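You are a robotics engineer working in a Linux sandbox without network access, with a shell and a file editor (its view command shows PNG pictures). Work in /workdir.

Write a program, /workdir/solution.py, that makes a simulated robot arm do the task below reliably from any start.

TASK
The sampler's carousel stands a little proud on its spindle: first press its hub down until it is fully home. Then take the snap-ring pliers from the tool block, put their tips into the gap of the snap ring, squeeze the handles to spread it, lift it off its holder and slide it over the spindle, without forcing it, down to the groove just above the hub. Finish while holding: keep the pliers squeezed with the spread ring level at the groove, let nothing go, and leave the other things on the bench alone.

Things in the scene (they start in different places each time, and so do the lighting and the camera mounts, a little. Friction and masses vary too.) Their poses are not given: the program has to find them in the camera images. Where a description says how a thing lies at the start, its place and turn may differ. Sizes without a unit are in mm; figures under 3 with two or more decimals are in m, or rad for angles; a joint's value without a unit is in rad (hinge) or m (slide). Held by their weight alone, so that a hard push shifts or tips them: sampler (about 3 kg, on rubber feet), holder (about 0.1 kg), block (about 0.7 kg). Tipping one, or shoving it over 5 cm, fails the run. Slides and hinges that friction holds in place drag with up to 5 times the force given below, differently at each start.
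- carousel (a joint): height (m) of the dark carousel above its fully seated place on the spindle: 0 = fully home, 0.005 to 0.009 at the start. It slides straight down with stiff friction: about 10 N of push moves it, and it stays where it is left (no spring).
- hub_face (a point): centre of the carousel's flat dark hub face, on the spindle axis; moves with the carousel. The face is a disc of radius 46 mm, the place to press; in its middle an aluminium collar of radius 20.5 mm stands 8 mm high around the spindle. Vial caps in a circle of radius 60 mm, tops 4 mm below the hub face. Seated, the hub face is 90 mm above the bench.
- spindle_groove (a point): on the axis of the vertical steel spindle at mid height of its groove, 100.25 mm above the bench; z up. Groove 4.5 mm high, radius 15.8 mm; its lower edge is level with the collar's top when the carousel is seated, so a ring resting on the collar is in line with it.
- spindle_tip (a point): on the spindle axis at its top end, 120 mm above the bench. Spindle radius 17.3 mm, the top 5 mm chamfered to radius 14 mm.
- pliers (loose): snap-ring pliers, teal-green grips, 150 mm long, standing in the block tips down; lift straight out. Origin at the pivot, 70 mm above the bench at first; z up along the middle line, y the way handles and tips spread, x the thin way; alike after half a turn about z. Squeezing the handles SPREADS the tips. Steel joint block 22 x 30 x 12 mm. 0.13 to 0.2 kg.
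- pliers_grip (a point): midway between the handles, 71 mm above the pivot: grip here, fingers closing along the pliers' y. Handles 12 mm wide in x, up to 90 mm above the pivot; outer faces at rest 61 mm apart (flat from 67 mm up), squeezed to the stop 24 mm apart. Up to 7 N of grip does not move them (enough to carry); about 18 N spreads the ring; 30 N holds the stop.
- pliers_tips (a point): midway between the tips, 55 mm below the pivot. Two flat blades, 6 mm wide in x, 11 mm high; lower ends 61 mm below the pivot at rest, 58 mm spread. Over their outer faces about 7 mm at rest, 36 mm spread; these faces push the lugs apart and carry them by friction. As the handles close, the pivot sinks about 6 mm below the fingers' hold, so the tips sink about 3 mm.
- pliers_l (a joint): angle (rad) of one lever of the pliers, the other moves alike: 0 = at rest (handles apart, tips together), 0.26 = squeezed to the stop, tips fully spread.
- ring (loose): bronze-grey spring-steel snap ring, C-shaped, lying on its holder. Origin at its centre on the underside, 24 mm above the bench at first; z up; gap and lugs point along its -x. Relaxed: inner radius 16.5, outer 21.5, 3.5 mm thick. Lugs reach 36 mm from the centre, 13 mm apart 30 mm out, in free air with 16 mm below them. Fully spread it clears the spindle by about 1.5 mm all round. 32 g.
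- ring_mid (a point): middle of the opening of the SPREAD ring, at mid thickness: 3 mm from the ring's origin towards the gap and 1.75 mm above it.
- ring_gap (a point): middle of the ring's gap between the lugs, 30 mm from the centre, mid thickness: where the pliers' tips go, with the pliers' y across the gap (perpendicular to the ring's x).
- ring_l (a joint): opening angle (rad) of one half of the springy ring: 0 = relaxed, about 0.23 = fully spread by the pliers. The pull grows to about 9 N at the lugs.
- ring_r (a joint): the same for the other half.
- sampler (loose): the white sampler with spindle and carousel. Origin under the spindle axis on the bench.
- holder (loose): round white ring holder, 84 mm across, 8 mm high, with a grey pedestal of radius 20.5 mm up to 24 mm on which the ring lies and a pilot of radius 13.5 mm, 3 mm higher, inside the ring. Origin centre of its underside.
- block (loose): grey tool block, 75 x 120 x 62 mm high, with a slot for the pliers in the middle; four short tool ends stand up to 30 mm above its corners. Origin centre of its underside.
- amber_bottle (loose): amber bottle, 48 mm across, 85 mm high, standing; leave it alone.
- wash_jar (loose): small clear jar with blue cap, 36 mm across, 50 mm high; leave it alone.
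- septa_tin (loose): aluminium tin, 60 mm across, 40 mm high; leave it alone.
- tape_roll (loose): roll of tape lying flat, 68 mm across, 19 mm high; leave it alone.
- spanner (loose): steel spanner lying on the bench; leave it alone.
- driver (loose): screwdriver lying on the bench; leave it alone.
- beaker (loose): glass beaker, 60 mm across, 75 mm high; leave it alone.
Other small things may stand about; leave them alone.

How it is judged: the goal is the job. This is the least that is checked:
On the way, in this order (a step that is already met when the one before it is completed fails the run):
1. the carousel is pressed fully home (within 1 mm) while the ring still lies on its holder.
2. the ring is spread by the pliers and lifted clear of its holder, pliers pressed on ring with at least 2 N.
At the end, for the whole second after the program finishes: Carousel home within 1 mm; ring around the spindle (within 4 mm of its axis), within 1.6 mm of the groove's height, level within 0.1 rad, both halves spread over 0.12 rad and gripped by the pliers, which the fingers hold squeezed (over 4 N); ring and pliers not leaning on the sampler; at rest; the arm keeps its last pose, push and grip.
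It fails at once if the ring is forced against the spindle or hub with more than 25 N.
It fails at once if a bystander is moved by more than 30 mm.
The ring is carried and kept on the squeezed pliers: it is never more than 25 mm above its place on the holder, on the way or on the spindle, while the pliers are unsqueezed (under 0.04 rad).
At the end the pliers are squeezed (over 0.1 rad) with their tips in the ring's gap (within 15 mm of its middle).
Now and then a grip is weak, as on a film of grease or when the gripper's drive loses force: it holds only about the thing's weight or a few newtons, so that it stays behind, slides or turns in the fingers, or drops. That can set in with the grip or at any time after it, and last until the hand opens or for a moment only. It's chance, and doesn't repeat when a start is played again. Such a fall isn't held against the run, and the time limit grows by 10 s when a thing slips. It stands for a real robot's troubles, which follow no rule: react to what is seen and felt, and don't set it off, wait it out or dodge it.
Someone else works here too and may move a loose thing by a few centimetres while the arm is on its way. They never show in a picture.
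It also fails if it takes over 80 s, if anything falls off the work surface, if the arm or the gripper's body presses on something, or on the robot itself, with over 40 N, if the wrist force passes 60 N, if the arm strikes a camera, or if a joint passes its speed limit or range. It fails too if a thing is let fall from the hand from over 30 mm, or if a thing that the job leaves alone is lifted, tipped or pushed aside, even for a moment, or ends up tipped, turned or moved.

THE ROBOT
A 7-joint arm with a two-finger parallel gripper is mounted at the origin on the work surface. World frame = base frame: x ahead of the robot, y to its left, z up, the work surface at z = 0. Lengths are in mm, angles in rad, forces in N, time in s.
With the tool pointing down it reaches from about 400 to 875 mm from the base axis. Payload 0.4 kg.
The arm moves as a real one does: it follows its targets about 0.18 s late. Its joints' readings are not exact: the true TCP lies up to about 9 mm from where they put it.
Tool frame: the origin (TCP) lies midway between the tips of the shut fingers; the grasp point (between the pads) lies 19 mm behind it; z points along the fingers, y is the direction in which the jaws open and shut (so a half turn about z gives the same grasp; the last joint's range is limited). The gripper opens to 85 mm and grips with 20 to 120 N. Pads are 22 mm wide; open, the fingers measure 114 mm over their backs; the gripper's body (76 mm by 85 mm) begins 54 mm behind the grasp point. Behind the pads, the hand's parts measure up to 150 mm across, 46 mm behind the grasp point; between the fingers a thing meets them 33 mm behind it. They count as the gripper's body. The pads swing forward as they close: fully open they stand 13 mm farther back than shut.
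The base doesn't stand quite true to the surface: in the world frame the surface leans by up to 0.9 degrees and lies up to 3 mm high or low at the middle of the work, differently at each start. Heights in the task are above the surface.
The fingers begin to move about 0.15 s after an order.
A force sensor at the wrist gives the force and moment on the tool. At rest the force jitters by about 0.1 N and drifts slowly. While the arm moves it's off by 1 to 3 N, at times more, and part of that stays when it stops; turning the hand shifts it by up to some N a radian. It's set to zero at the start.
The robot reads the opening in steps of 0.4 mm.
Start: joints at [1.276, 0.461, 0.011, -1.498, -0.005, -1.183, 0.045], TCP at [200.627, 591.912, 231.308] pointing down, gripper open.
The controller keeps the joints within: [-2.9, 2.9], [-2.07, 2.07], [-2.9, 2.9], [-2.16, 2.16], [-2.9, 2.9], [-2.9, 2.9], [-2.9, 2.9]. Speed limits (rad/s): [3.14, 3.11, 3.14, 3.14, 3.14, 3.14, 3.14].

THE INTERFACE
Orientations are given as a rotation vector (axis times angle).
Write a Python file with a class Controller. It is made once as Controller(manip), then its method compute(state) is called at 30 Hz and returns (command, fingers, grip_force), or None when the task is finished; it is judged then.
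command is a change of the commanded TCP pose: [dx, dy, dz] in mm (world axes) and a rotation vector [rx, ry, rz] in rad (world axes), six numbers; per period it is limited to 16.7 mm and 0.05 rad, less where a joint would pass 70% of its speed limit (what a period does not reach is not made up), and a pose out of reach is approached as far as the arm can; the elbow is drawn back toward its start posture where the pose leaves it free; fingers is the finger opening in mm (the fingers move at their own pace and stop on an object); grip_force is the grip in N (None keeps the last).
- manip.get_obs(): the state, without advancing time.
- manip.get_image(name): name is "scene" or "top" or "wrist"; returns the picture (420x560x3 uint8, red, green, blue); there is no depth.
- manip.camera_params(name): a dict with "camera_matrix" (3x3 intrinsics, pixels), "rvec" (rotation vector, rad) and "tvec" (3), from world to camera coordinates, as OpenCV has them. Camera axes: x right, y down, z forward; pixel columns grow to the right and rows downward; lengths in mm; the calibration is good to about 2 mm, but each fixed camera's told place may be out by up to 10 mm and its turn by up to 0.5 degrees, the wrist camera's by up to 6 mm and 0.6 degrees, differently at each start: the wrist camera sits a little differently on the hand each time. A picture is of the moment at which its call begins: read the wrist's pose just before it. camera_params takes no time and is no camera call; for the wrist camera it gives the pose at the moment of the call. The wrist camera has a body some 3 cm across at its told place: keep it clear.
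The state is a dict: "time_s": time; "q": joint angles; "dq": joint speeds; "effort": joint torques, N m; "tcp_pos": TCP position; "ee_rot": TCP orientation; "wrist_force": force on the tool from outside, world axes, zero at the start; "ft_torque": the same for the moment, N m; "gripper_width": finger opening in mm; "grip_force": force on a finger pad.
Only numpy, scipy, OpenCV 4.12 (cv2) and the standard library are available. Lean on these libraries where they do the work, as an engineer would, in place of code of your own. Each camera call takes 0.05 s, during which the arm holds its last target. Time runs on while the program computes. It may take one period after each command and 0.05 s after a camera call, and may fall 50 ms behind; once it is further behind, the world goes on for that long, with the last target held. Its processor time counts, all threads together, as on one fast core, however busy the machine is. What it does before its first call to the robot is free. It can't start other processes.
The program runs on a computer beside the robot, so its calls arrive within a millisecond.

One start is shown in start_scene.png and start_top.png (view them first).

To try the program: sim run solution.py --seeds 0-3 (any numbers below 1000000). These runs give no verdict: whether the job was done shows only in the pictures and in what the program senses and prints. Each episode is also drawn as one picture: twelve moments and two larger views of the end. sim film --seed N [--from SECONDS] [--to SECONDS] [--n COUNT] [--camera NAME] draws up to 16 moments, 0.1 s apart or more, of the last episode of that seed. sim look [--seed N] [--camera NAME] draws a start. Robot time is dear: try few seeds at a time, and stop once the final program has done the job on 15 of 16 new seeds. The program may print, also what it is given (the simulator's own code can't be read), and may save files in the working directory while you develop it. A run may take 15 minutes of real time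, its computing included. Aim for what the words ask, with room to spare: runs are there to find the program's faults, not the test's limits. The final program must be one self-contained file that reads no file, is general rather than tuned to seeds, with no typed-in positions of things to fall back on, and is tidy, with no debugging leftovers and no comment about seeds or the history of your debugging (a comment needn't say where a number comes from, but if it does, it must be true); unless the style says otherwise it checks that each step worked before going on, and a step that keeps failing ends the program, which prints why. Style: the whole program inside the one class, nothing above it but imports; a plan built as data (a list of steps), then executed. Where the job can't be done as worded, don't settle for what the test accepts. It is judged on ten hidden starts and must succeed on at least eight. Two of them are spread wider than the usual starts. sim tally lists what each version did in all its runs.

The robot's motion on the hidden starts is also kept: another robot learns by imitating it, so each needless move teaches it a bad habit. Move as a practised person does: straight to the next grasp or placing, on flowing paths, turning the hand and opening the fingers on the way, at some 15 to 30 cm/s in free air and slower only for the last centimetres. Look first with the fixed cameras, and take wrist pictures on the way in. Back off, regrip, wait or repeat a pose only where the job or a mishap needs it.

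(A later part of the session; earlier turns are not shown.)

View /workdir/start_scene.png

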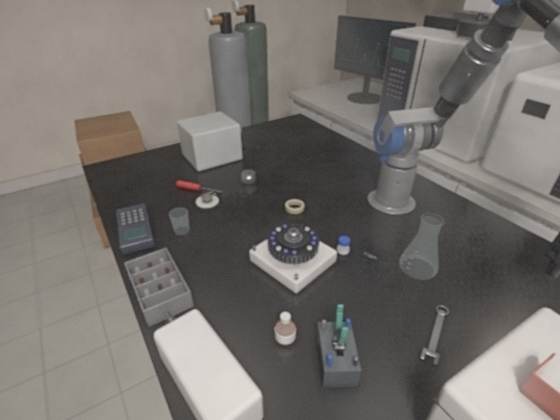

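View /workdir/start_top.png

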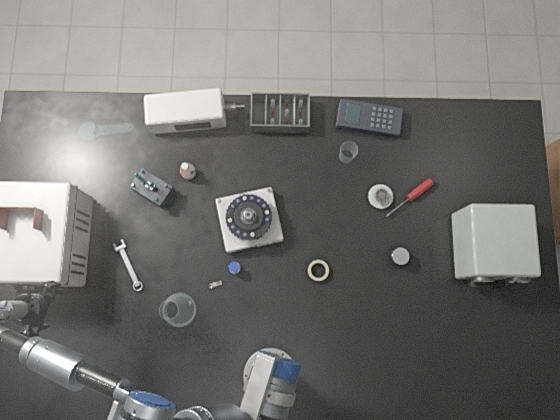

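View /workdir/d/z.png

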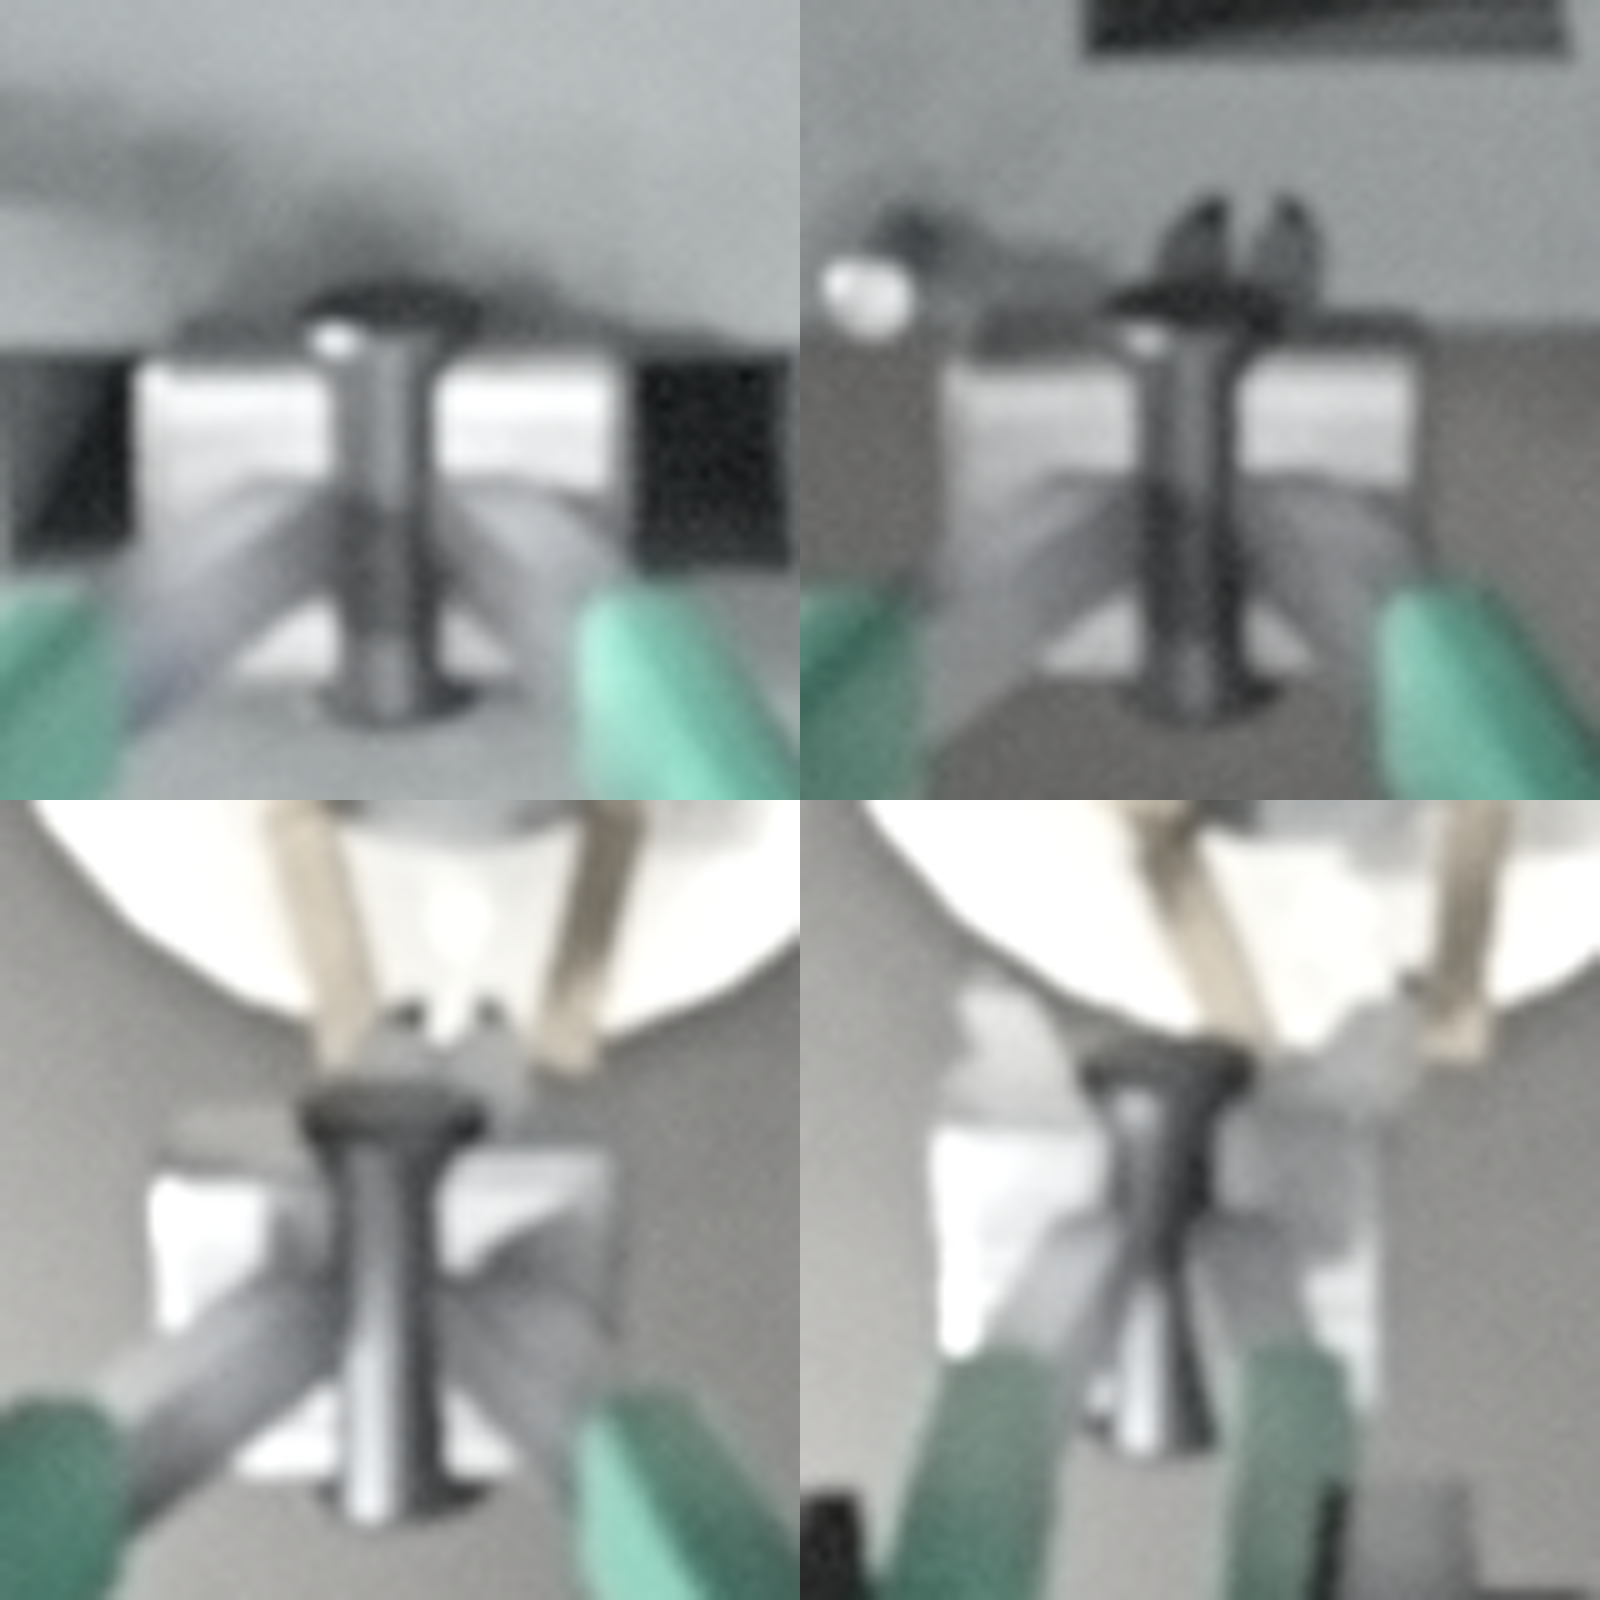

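```bash
cd /workdir; cat > dev/a1.py <<'E'
from dev.u import *
from scipy.optimize import least_squares
from scipy import ndimage as ndi
A=pickle.load(open('d/p1.pkl','rb'))[0];B=pickle.load(open('d/p2.pkl','rb'))[0]
for t,n,st,p,im in A[3:6]+[B[1]]:
    f=cv2.GaussianBlur(im.astype('f4'),(0,0),1); r=f[...,0]-f[...,1]
    l,k=ndi.label(r>10); c=np.array(ndi.center_of_mass(r-10,l,range(1,k+1)))[:,::-1]
    W=np.array([px(p,*u,90) for u in c]); ok=abs(np.linalg.norm(W[:,:2]-[479,-1],axis=1)-60)<8
    print(ndi.maximum(r,l,range(1,k+1))[ok],k); c=c[ok];W=W[ok]
    a=np.arctan2(W[:,1]+1,W[:,0]-479); ph=np.angle(np.exp(16j*a).sum())/16; idx=np.round((a-ph)/(np.pi/8))*np.pi/8
    def res(x): return (proj(p,x[:3]+Rot.from_rotvec([x[4],x[5],0]).apply(60*np.c_[np.cos(idx+x[3]),np.sin(idx+x[3]),0*idx]))-c).ravel()
    s=least_squares(res,[479,-1,90,ph,0,0]); print(s.x[:3],np.degrees(s.x[3:]),s.fun.std())
out=[]
for t,n,st,p,im in [A[11],B[6]]:
    r=rect(p,im,[406.9,306.7,27.5],50,.125,-.73); f=r.astype('f4')
    g=np.clip(np.log((f[...,0]+20)/(f[...,2]+20))*900+50,0,255).astype('u1')
    for k in range(0,801,80): r[k,::4]=(255,0,0); r[::4,k]=(255,0,0)
    out.append(np.hstack([r[...,::-1],np.dstack([g]*3)]))
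cv2.imwrite('d/z.png',np.vstack(out))
out=[]
for t,n,st,p,im in [A[0],A[1],A[6],B[2],B[6],B[8]]:
    f=im.astype('f4'); out.append(np.clip((f[...,1]-.7*f[...,0]-.3*f[...,2])/(f[...,1]+30)*700+30,0,255).astype('u1'))
cv2.imwrite('d/m.png',np.vstack([np.hstack(out[:3]),np.hstack(out[3:])]))
def tri(a,b):
    P=[np.array(p['camera_matrix'])@np.c_[cam(p)[1],np.ravel(p['tvec'])] for p in (a[0],b[0])]
    X=cv2.triangulatePoints(*P,np.array(a[1],float),np.array(b[1],float)).ravel();return X[:3]/X[3]
print('box',tri((A[0][3],(70,283)),(B[0][3],(360,186))))
E
python3 -m dev.a1
```

View /workdir/d/z.png

View /workdir/d/m.png

```text
[26.74 23.41 25.73 26.18 24.56 23.1  21.64 21.05 20.76 18.51 22.11 18.87 18.82] 13
[478.04   0.82  91.87] [9.31 0.77 0.89] 0.05800321211043444
[42.8  39.37 42.35 41.84 40.61 36.23 37.13 35.12 33.37 35.1  35.87 33.21 31.44] 13
[478.45   0.12  91.93] [9.31 0.84 0.99] 0.04519860535969832
[50.35 49.16 48.98 49.91 49.43 43.81 45.16 44.34 42.33 44.23 46.14 41.57] 12
[478.72  -0.33  92.02] [9.31 0.96 0.99] 0.031554247102255246
[52.44 52.33 50.99 52.35 52.74 45.13 44.92 46.46 42.   47.63 36.79 45.87] 12
[478.83  -0.79  86.32] [9.28 0.99 1.02] 0.039500361477714734
box [286.64 595.92 176.29]
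```

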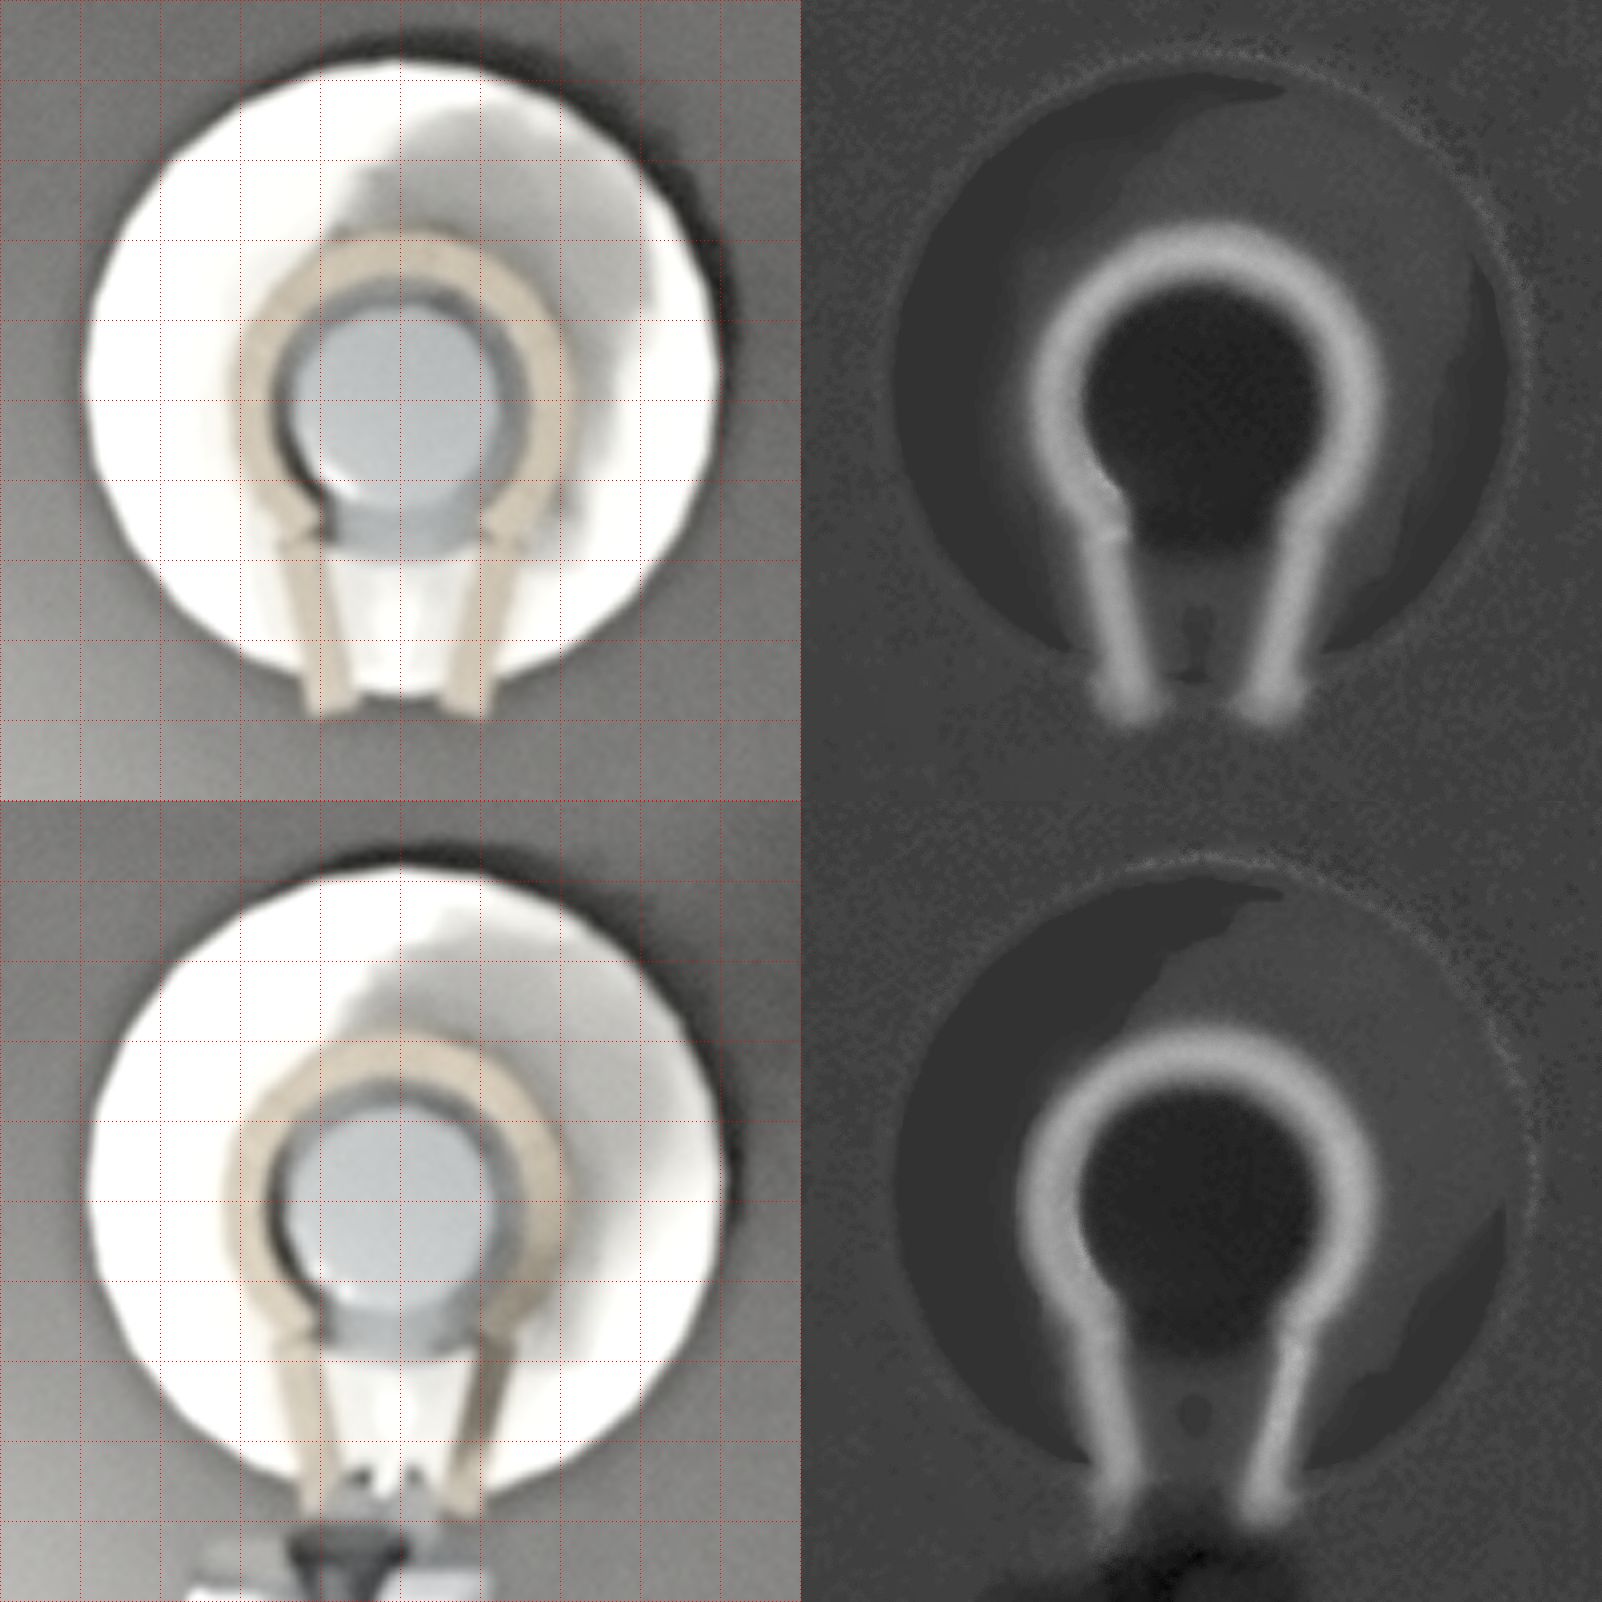

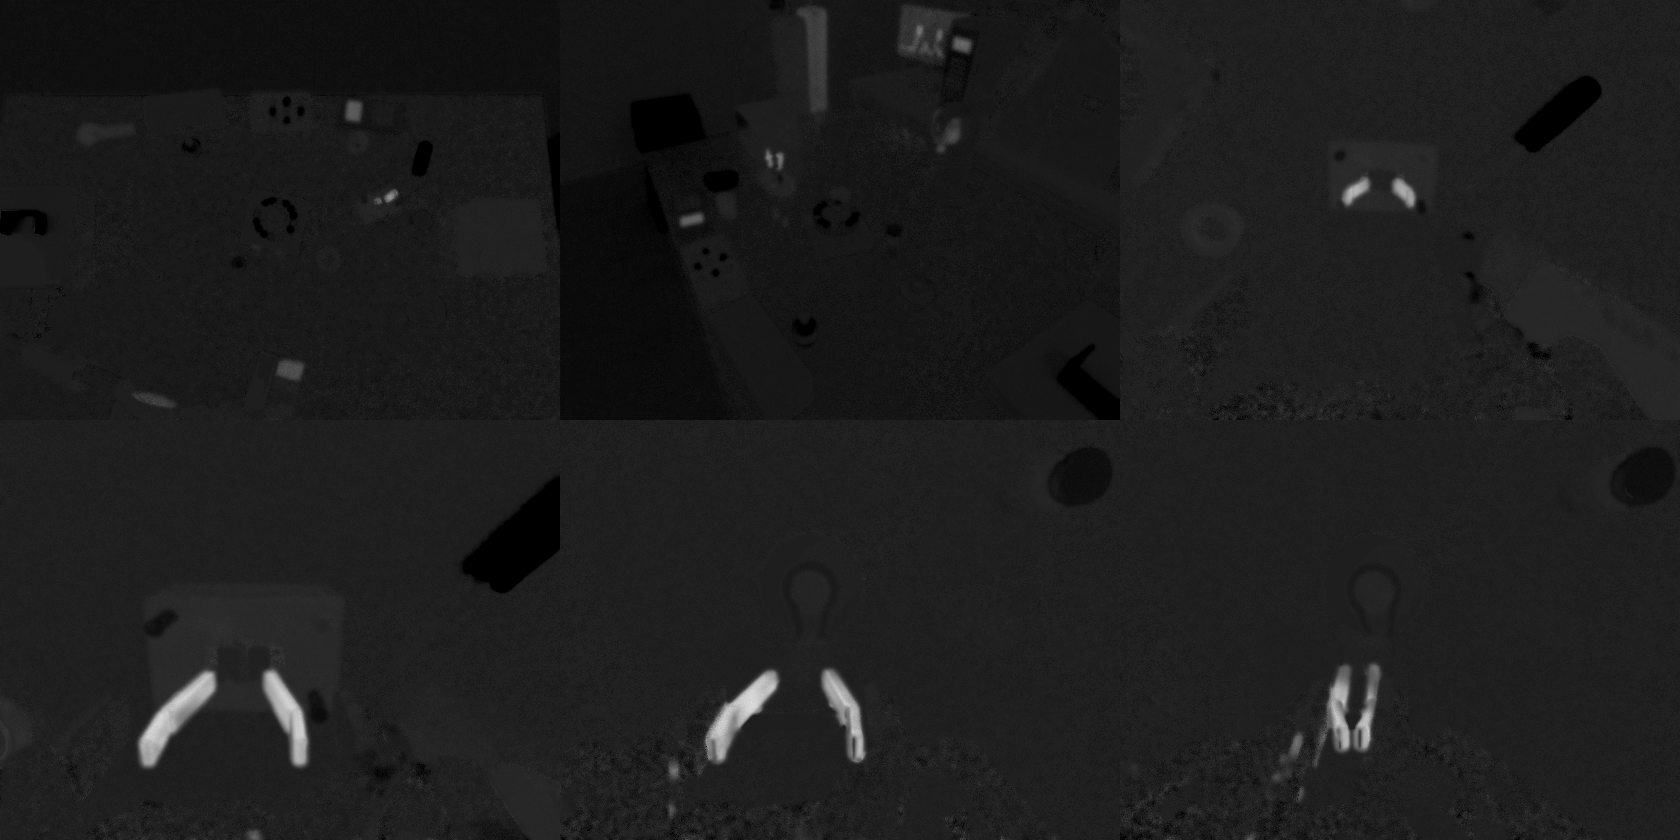

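```bash
cd /workdir; cat > dev/a2.py <<'E'
from dev.u import *
from scipy.optimize import least_squares
from scipy import ndimage as ndi
import itertools,glob,time
A=pickle.load(open('d/p1.pkl','rb'))[0];B=pickle.load(open('d/p2.pkl','rb'))[0]
def contour(im):
    f=cv2.GaussianBlur(im.astype('f4'),(0,0),.7); g=(f[...,1]-.7*f[...,0]-.3*f[...,2])/(f[...,1]+30)
    g[360:]=0
    th=.5*np.percentile(g[g>.12],70);print(th)
    g=cv2.resize(g,None,fx=3,fy=3)
    cs=[c[:,0] for c in cv2.findContours((g>th).astype('u1'),cv2.RETR_EXTERNAL,cv2.CHAIN_APPROX_NONE)[0] if len(c)>100]
    c=(np.vstack(cs)-1)/3; return c[::len(c)//150]
def boxes(s):
    y0,z0,y1,z1,t1,w1,r,t2,z2=s
    out=[]
    for sg in(1,-1):
        for a,b,t,w in(((y0,z0),(y1,z1),t1,w1),((30.5-t2,z2),(30.5-t2,90-r),t2,6)):
            a=np.array(a);b=np.array(b);d=(b-a)/np.linalg.norm(b-a);n=np.array([d[1],-d[0]])
            out.append([[i*(w-r),*((e+j*(t-r)*n)*[sg,1])] for e in(a,b) for i in(-1,1) for j in(-1,1)])
    return np.array(out),r
E=np.array([(i,i|b) for i in range(8) for b in(1,2,4) if not i&b])
def dist(p,V,r,pts):
    K,R,c=cam(p);uv=proj(p,V);rad=r*K[0,0]/((V-c)@R[2])
    e=uv[:,E[:,0]]-uv[:,E[:,1]];a=np.arctan2(e[...,0],-e[...,1]);a=np.hstack([a,a+np.pi,np.tile(np.arange(16)*np.pi/8,(4,1))])
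    D=np.stack([np.cos(a),np.sin(a)],1);h=(uv@D+rad[...,None]).max(1)
    return (pts@D-h[:,None]).max(2).min(0)
V=[(a[3],contour(a[4]),a[4]) for a in A[6:9]+[B[2]]]
def res(x):
    b,r=boxes(x[:9]); return np.r_[np.concatenate([dist(p,b@Rot.from_euler('ZY',[x[10],x[11]]).as_matrix().T+[*x[12+2*i:14+2*i],x[9]],r,c) for i,(p,c,_) in enumerate(V)])]
s=least_squares(res,[11,25,26,66,4,6,2,4,68,70,.46,0]+[539,-339]*4,loss='soft_l1',f_scale=.5);print(s.x,s.fun.std())
b,r=boxes(s.x[:9])
for p,c,im in V:
    t=time.time();q=least_squares(lambda x:dist(p,b@Rot.from_euler('z',x[3]).as_matrix().T+x[:3],r,c),[545,-335,65,.3],loss='soft_l1',f_scale=.5,x_scale=[1,1,1,.02],xtol=1e-4,ftol=1e-3);print(q.x,q.fun.std(),time.time()-t)
for a in [B[2],B[3],B[4],B[6]]:
    p=a[3];c=contour(a[4]);st=a[2];T=Rot.from_rotvec(st['ee_rot'])*Rot.from_euler('x',np.pi)
    th=0 if a is B[2] else .02
    bb=np.concatenate([b[:2]@Rot.from_euler('x',th).as_matrix().T,b[2:]@Rot.from_euler('x',-th).as_matrix().T])
    q=least_squares(lambda x:dist(p,(bb@Rot.from_rotvec(x[3:]).as_matrix().T+x[:3])@T.as_matrix().T+st['tcp_pos'],r,c),[-4,0,-50,0,0,0],loss='cauchy',f_scale=.5);
    tip=Rot.from_rotvec(q.x[3:]).apply([3,0,-56])+q.x[:3]
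    print(q.x[:3],np.degrees(q.x[3:]),np.median(abs(q.fun)),proj(p,T.apply(tip)+st['tcp_pos']))
# pads
out=[]
S=[pickle.load(open(f,'rb')) for f in sorted(glob.glob('d/s0_*'))]
for st,p,ims in [(d['st'],d['wrist'][0],[d['wrist'][1]]) for d in S]+[(A[6][2],A[6][3],[a[4] for a in A[6:9]]),(A[9][2],A[9][3],[a[4] for a in A[9:12]])]:
    T=Rot.from_rotvec(st['ee_rot']).as_matrix();h=42.6;z0=-13;z1=z0-37.5
    seg=np.array([[(11,-h,z0-3),(11,-h,z1+2)],[(-11,-h,z0-3),(-11,-h,z1+2)],[(8,-h,z0),(-8,-h,z0)],[(9,-h,z1),(-9,-h,z1)],[(11,-h-7.5,z0-2),(11,-h-7.5,z1+2)],
     [(11,h+7.5,z0-2),(11,h+7.5,z1+2)],[(8,h,z0),(-8,h,z0)],[(-11,h,z0-3),(-11,h,z0-15)],[(11,h+1,z0),(11,h+7,z0)],[(11,-h-1,z0),(11,-h-7,z0)]])
    t=np.linspace(0,1,10)[:,None];P=seg[:,:1]*(1-t)+seg[:,1:]*t
    uv=proj(p,seg@T.T+st['tcp_pos']);e=uv[:,1]-uv[:,0];n=e[:,::-1]*[1,-1]/np.linalg.norm(e,axis=1)[:,None]
    G=np.array(list(itertools.product(np.arange(-9,9,.4),np.arange(-9,9,.4),np.arange(-6,6.1,1))))
    U=proj(p,(P[None]-G[:,None,None])@T.T+st['tcp_pos']).reshape(len(G),-1,2).astype('f4');N=np.repeat(n,10,0);sc=0
    for im in ims:
        g=cv2.GaussianBlur(np.log(im.mean(2).astype('f4')+20),(0,0),.8)
        sc=sc+np.tanh(abs(cv2.remap(cv2.Sobel(g,-1,1,0),U,None,1)*N[:,0]+cv2.remap(cv2.Sobel(g,-1,0,1),U,None,1)*N[:,1])/.6).mean(1)/len(ims)
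    k=sc.argmax();print(G[k],sc[k],sc[np.linalg.norm((G-G[k])[:,:2],axis=1)>3].max())
    v=cv2.resize(cv2.convertScaleAbs(ims[0],alpha=1.6),None,fx=3,fy=3)
    for u in U[k]: cv2.circle(v,tuple(int(round(a*3+1)) for a in u),1,(0,0,255),-1)
    out.append(v[750:1200,100:1170])
cv2.imwrite('d/m.png',np.vstack([np.hstack(out[i:i+2]) for i in(0,2,4)]))
E
python3 -m dev.a2
```

View /workdir/d/m.png

```text
0.09314737
0.097937614
0.104370855
0.111690216
[  14.01   24.74   26.21   65.96    3.31    6.19    2.93    2.93   68.06   68.29    0.44   -0.04  538.32 -338.93  539.08 -339.33  539.6  -339.45  540.43 -339.79] 1.462790447299937
[ 537.37 -339.49   72.38    0.46] 1.1495791695521889 0.011235237121582031
[ 537.3  -340.17   68.36    0.45] 1.2944084635980733 0.013755559921264648
[ 537.89 -340.27   68.74    0.46] 1.4036570020195906 0.008904695510864258
[ 537.73 -340.78   66.4     0.46] 1.7633664820064592 0.013964176177978516
0.111690216
[ -5.96  -0.35 -51.43] [ 0.79 -1.04 -0.36] 0.5055413652470548 [251.46 207.2 ]
0.11011301
[ -6.51  -0.7  -51.74] [ 1.47  0.52 -2.52] 0.5786926385260642 [251.29 209.61]
0.111639634
[ -5.59  -1.28 -52.26] [ 1.03 -0.55 -2.85] 0.49347758359267857 [252.64 207.  ]
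0.11023092
[ -6.9   -1.37 -51.34] [ 1.04  1.35 -0.26] 1.4953357392521696 [252.55 211.29]
[0.2 0.2 5. ] 0.8158108995726414 0.6089760750273396
[ 3.8 -0.2  4. ] 0.722970712725002 0.5917114667921313
[2.2 4.2 4. ] 0.7049280328735458 0.5667315814156483
[ 3.  -2.2  4. ] 0.6825745645879979 0.5734936356397203
[ 3.4 -1.4  4. ] 0.6760789016507476 0.5624826888964909
[ 4.2 -1.8  5. ] 0.7145778271527577 0.5899806449224154
```

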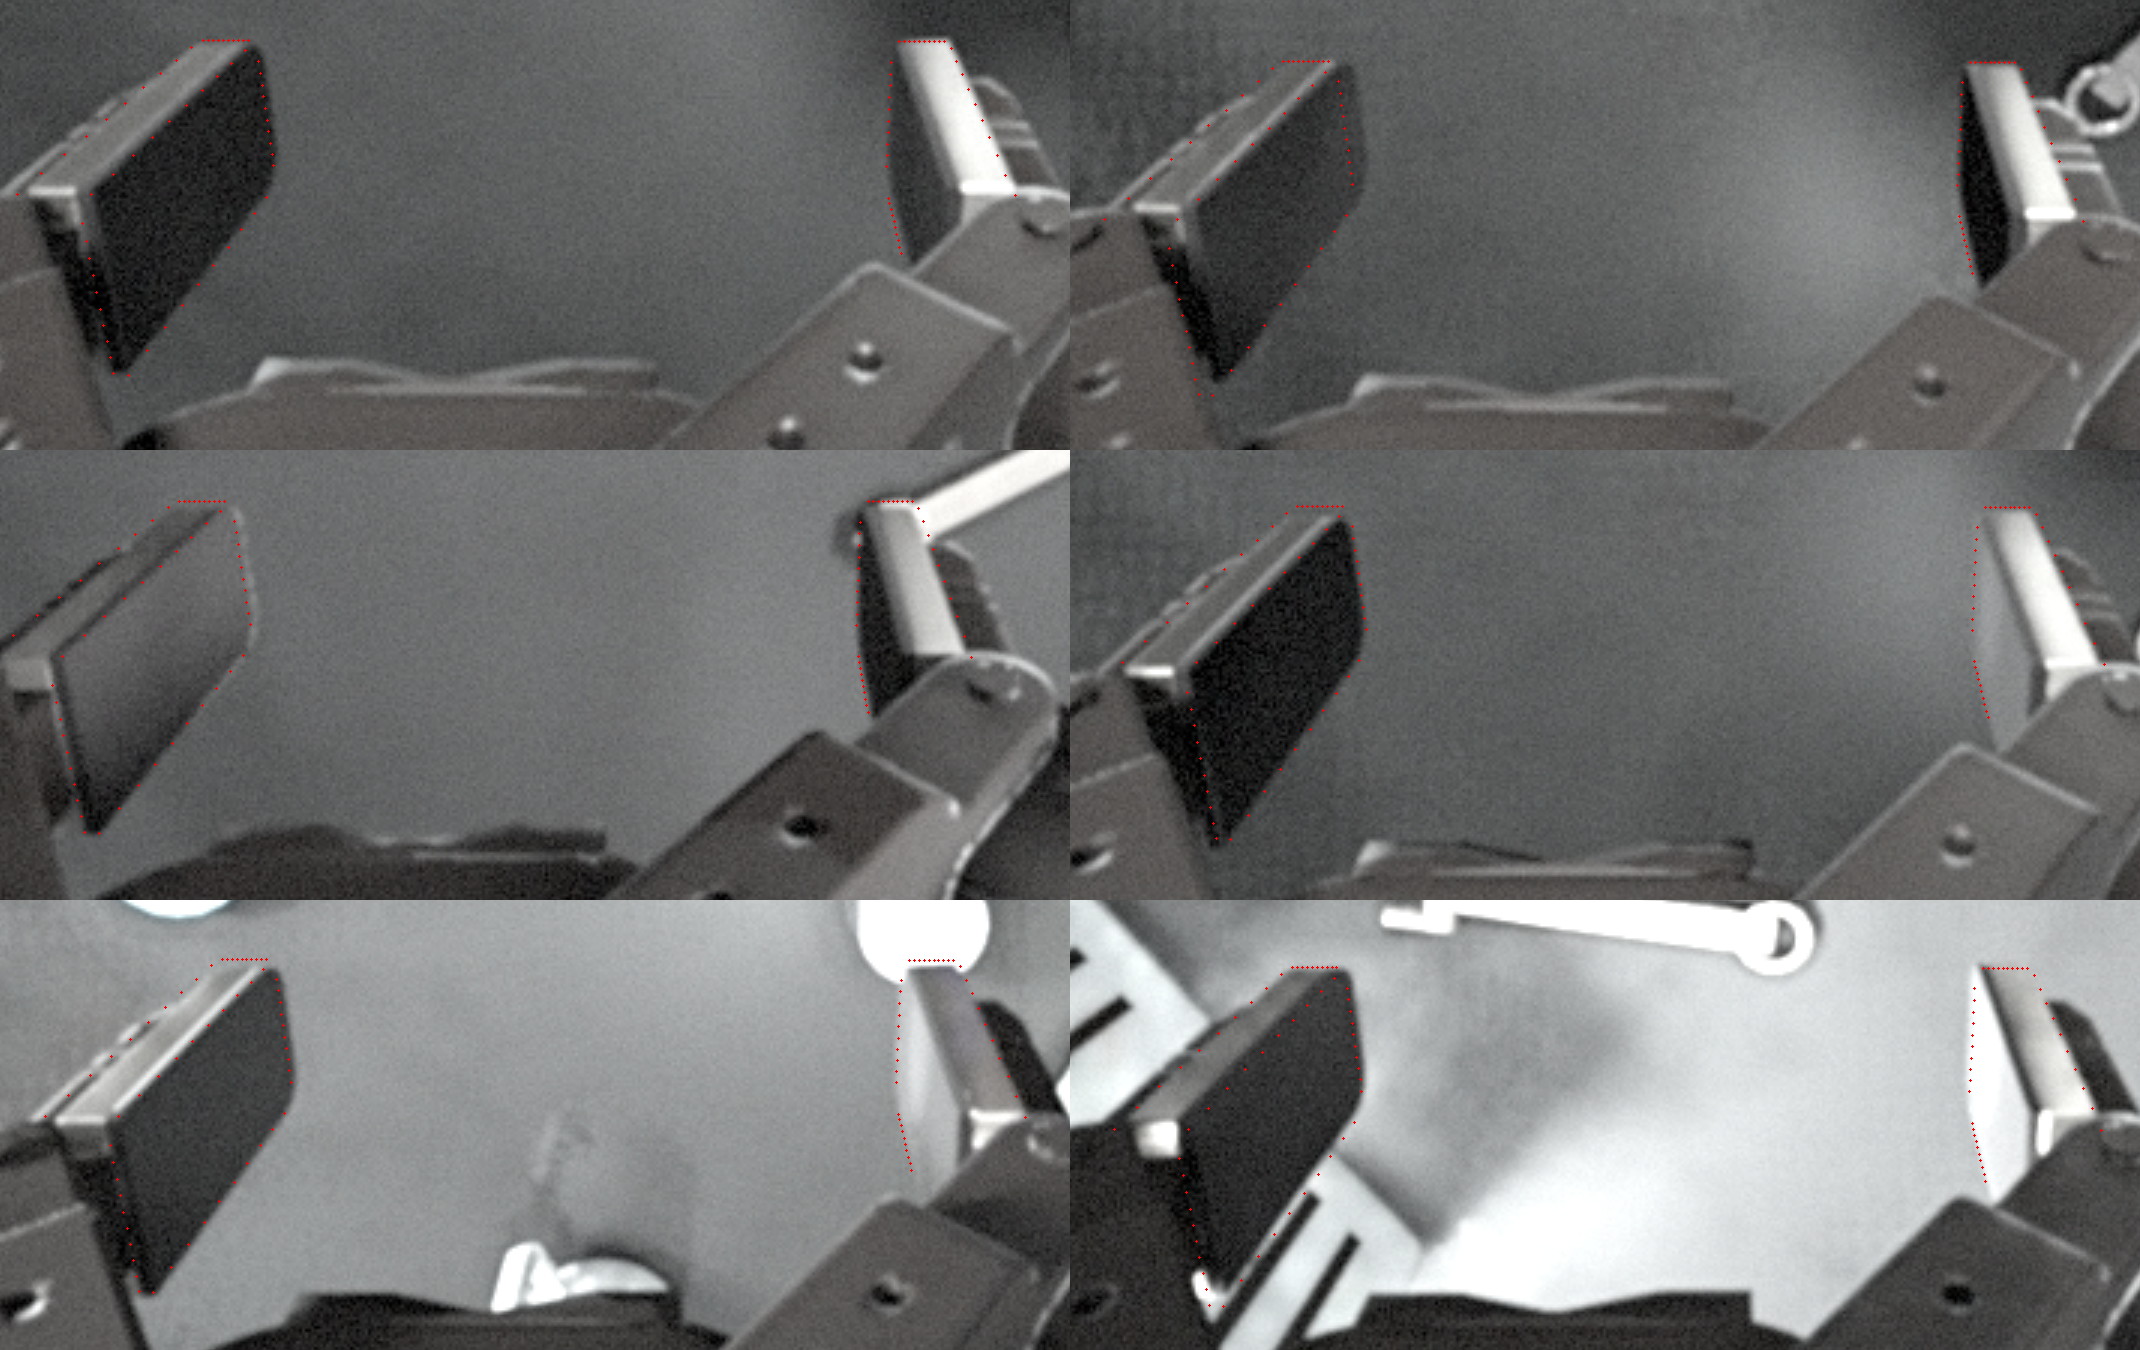

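```bash
cd /workdir; sed '/^for p,c,im in V:/,$d' dev/a2.py > dev/a3.py; cat >> dev/a3.py <<'E'
out=[]
for i in (2,3):
    p,c,im=V[i];x=s.x;W=b@Rot.from_euler('ZY',[x[10],x[11]]).as_matrix().T+[*x[12+2*i:14+2*i],x[9]]
    v=cv2.resize(im[...,::-1],None,fx=8,fy=8,interpolation=cv2.INTER_CUBIC)
    for u,d in zip(c,dist(p,W,r,c)): cv2.circle(v,tuple(int(round(a*8+3.5)) for a in u),3,(0,0,255) if d>1 else (255,0,0) if d<-1 else (0,0,0),-1)
    for u in proj(p,W).reshape(-1,2): cv2.circle(v,tuple(int(round(a*8+3.5)) for a in u),3,(0,255,255),-1)
    m=(c.mean(0)*8).astype(int);out.append(v[m[1]-450:m[1]+450,m[0]-800:m[0]+800])
cv2.imwrite('d/m.png',np.vstack(out))
E
python3 -m dev.a3
```

View /workdir/d/m.png

```text
0.09314737
0.097937614
0.104370855
0.111690216
[  14.01   24.74   26.21   65.96    3.31    6.19    2.93    2.93   68.06   68.29    0.44   -0.04  538.32 -338.93  539.08 -339.33  539.6  -339.45  540.43 -339.79] 1.462790447299937
```

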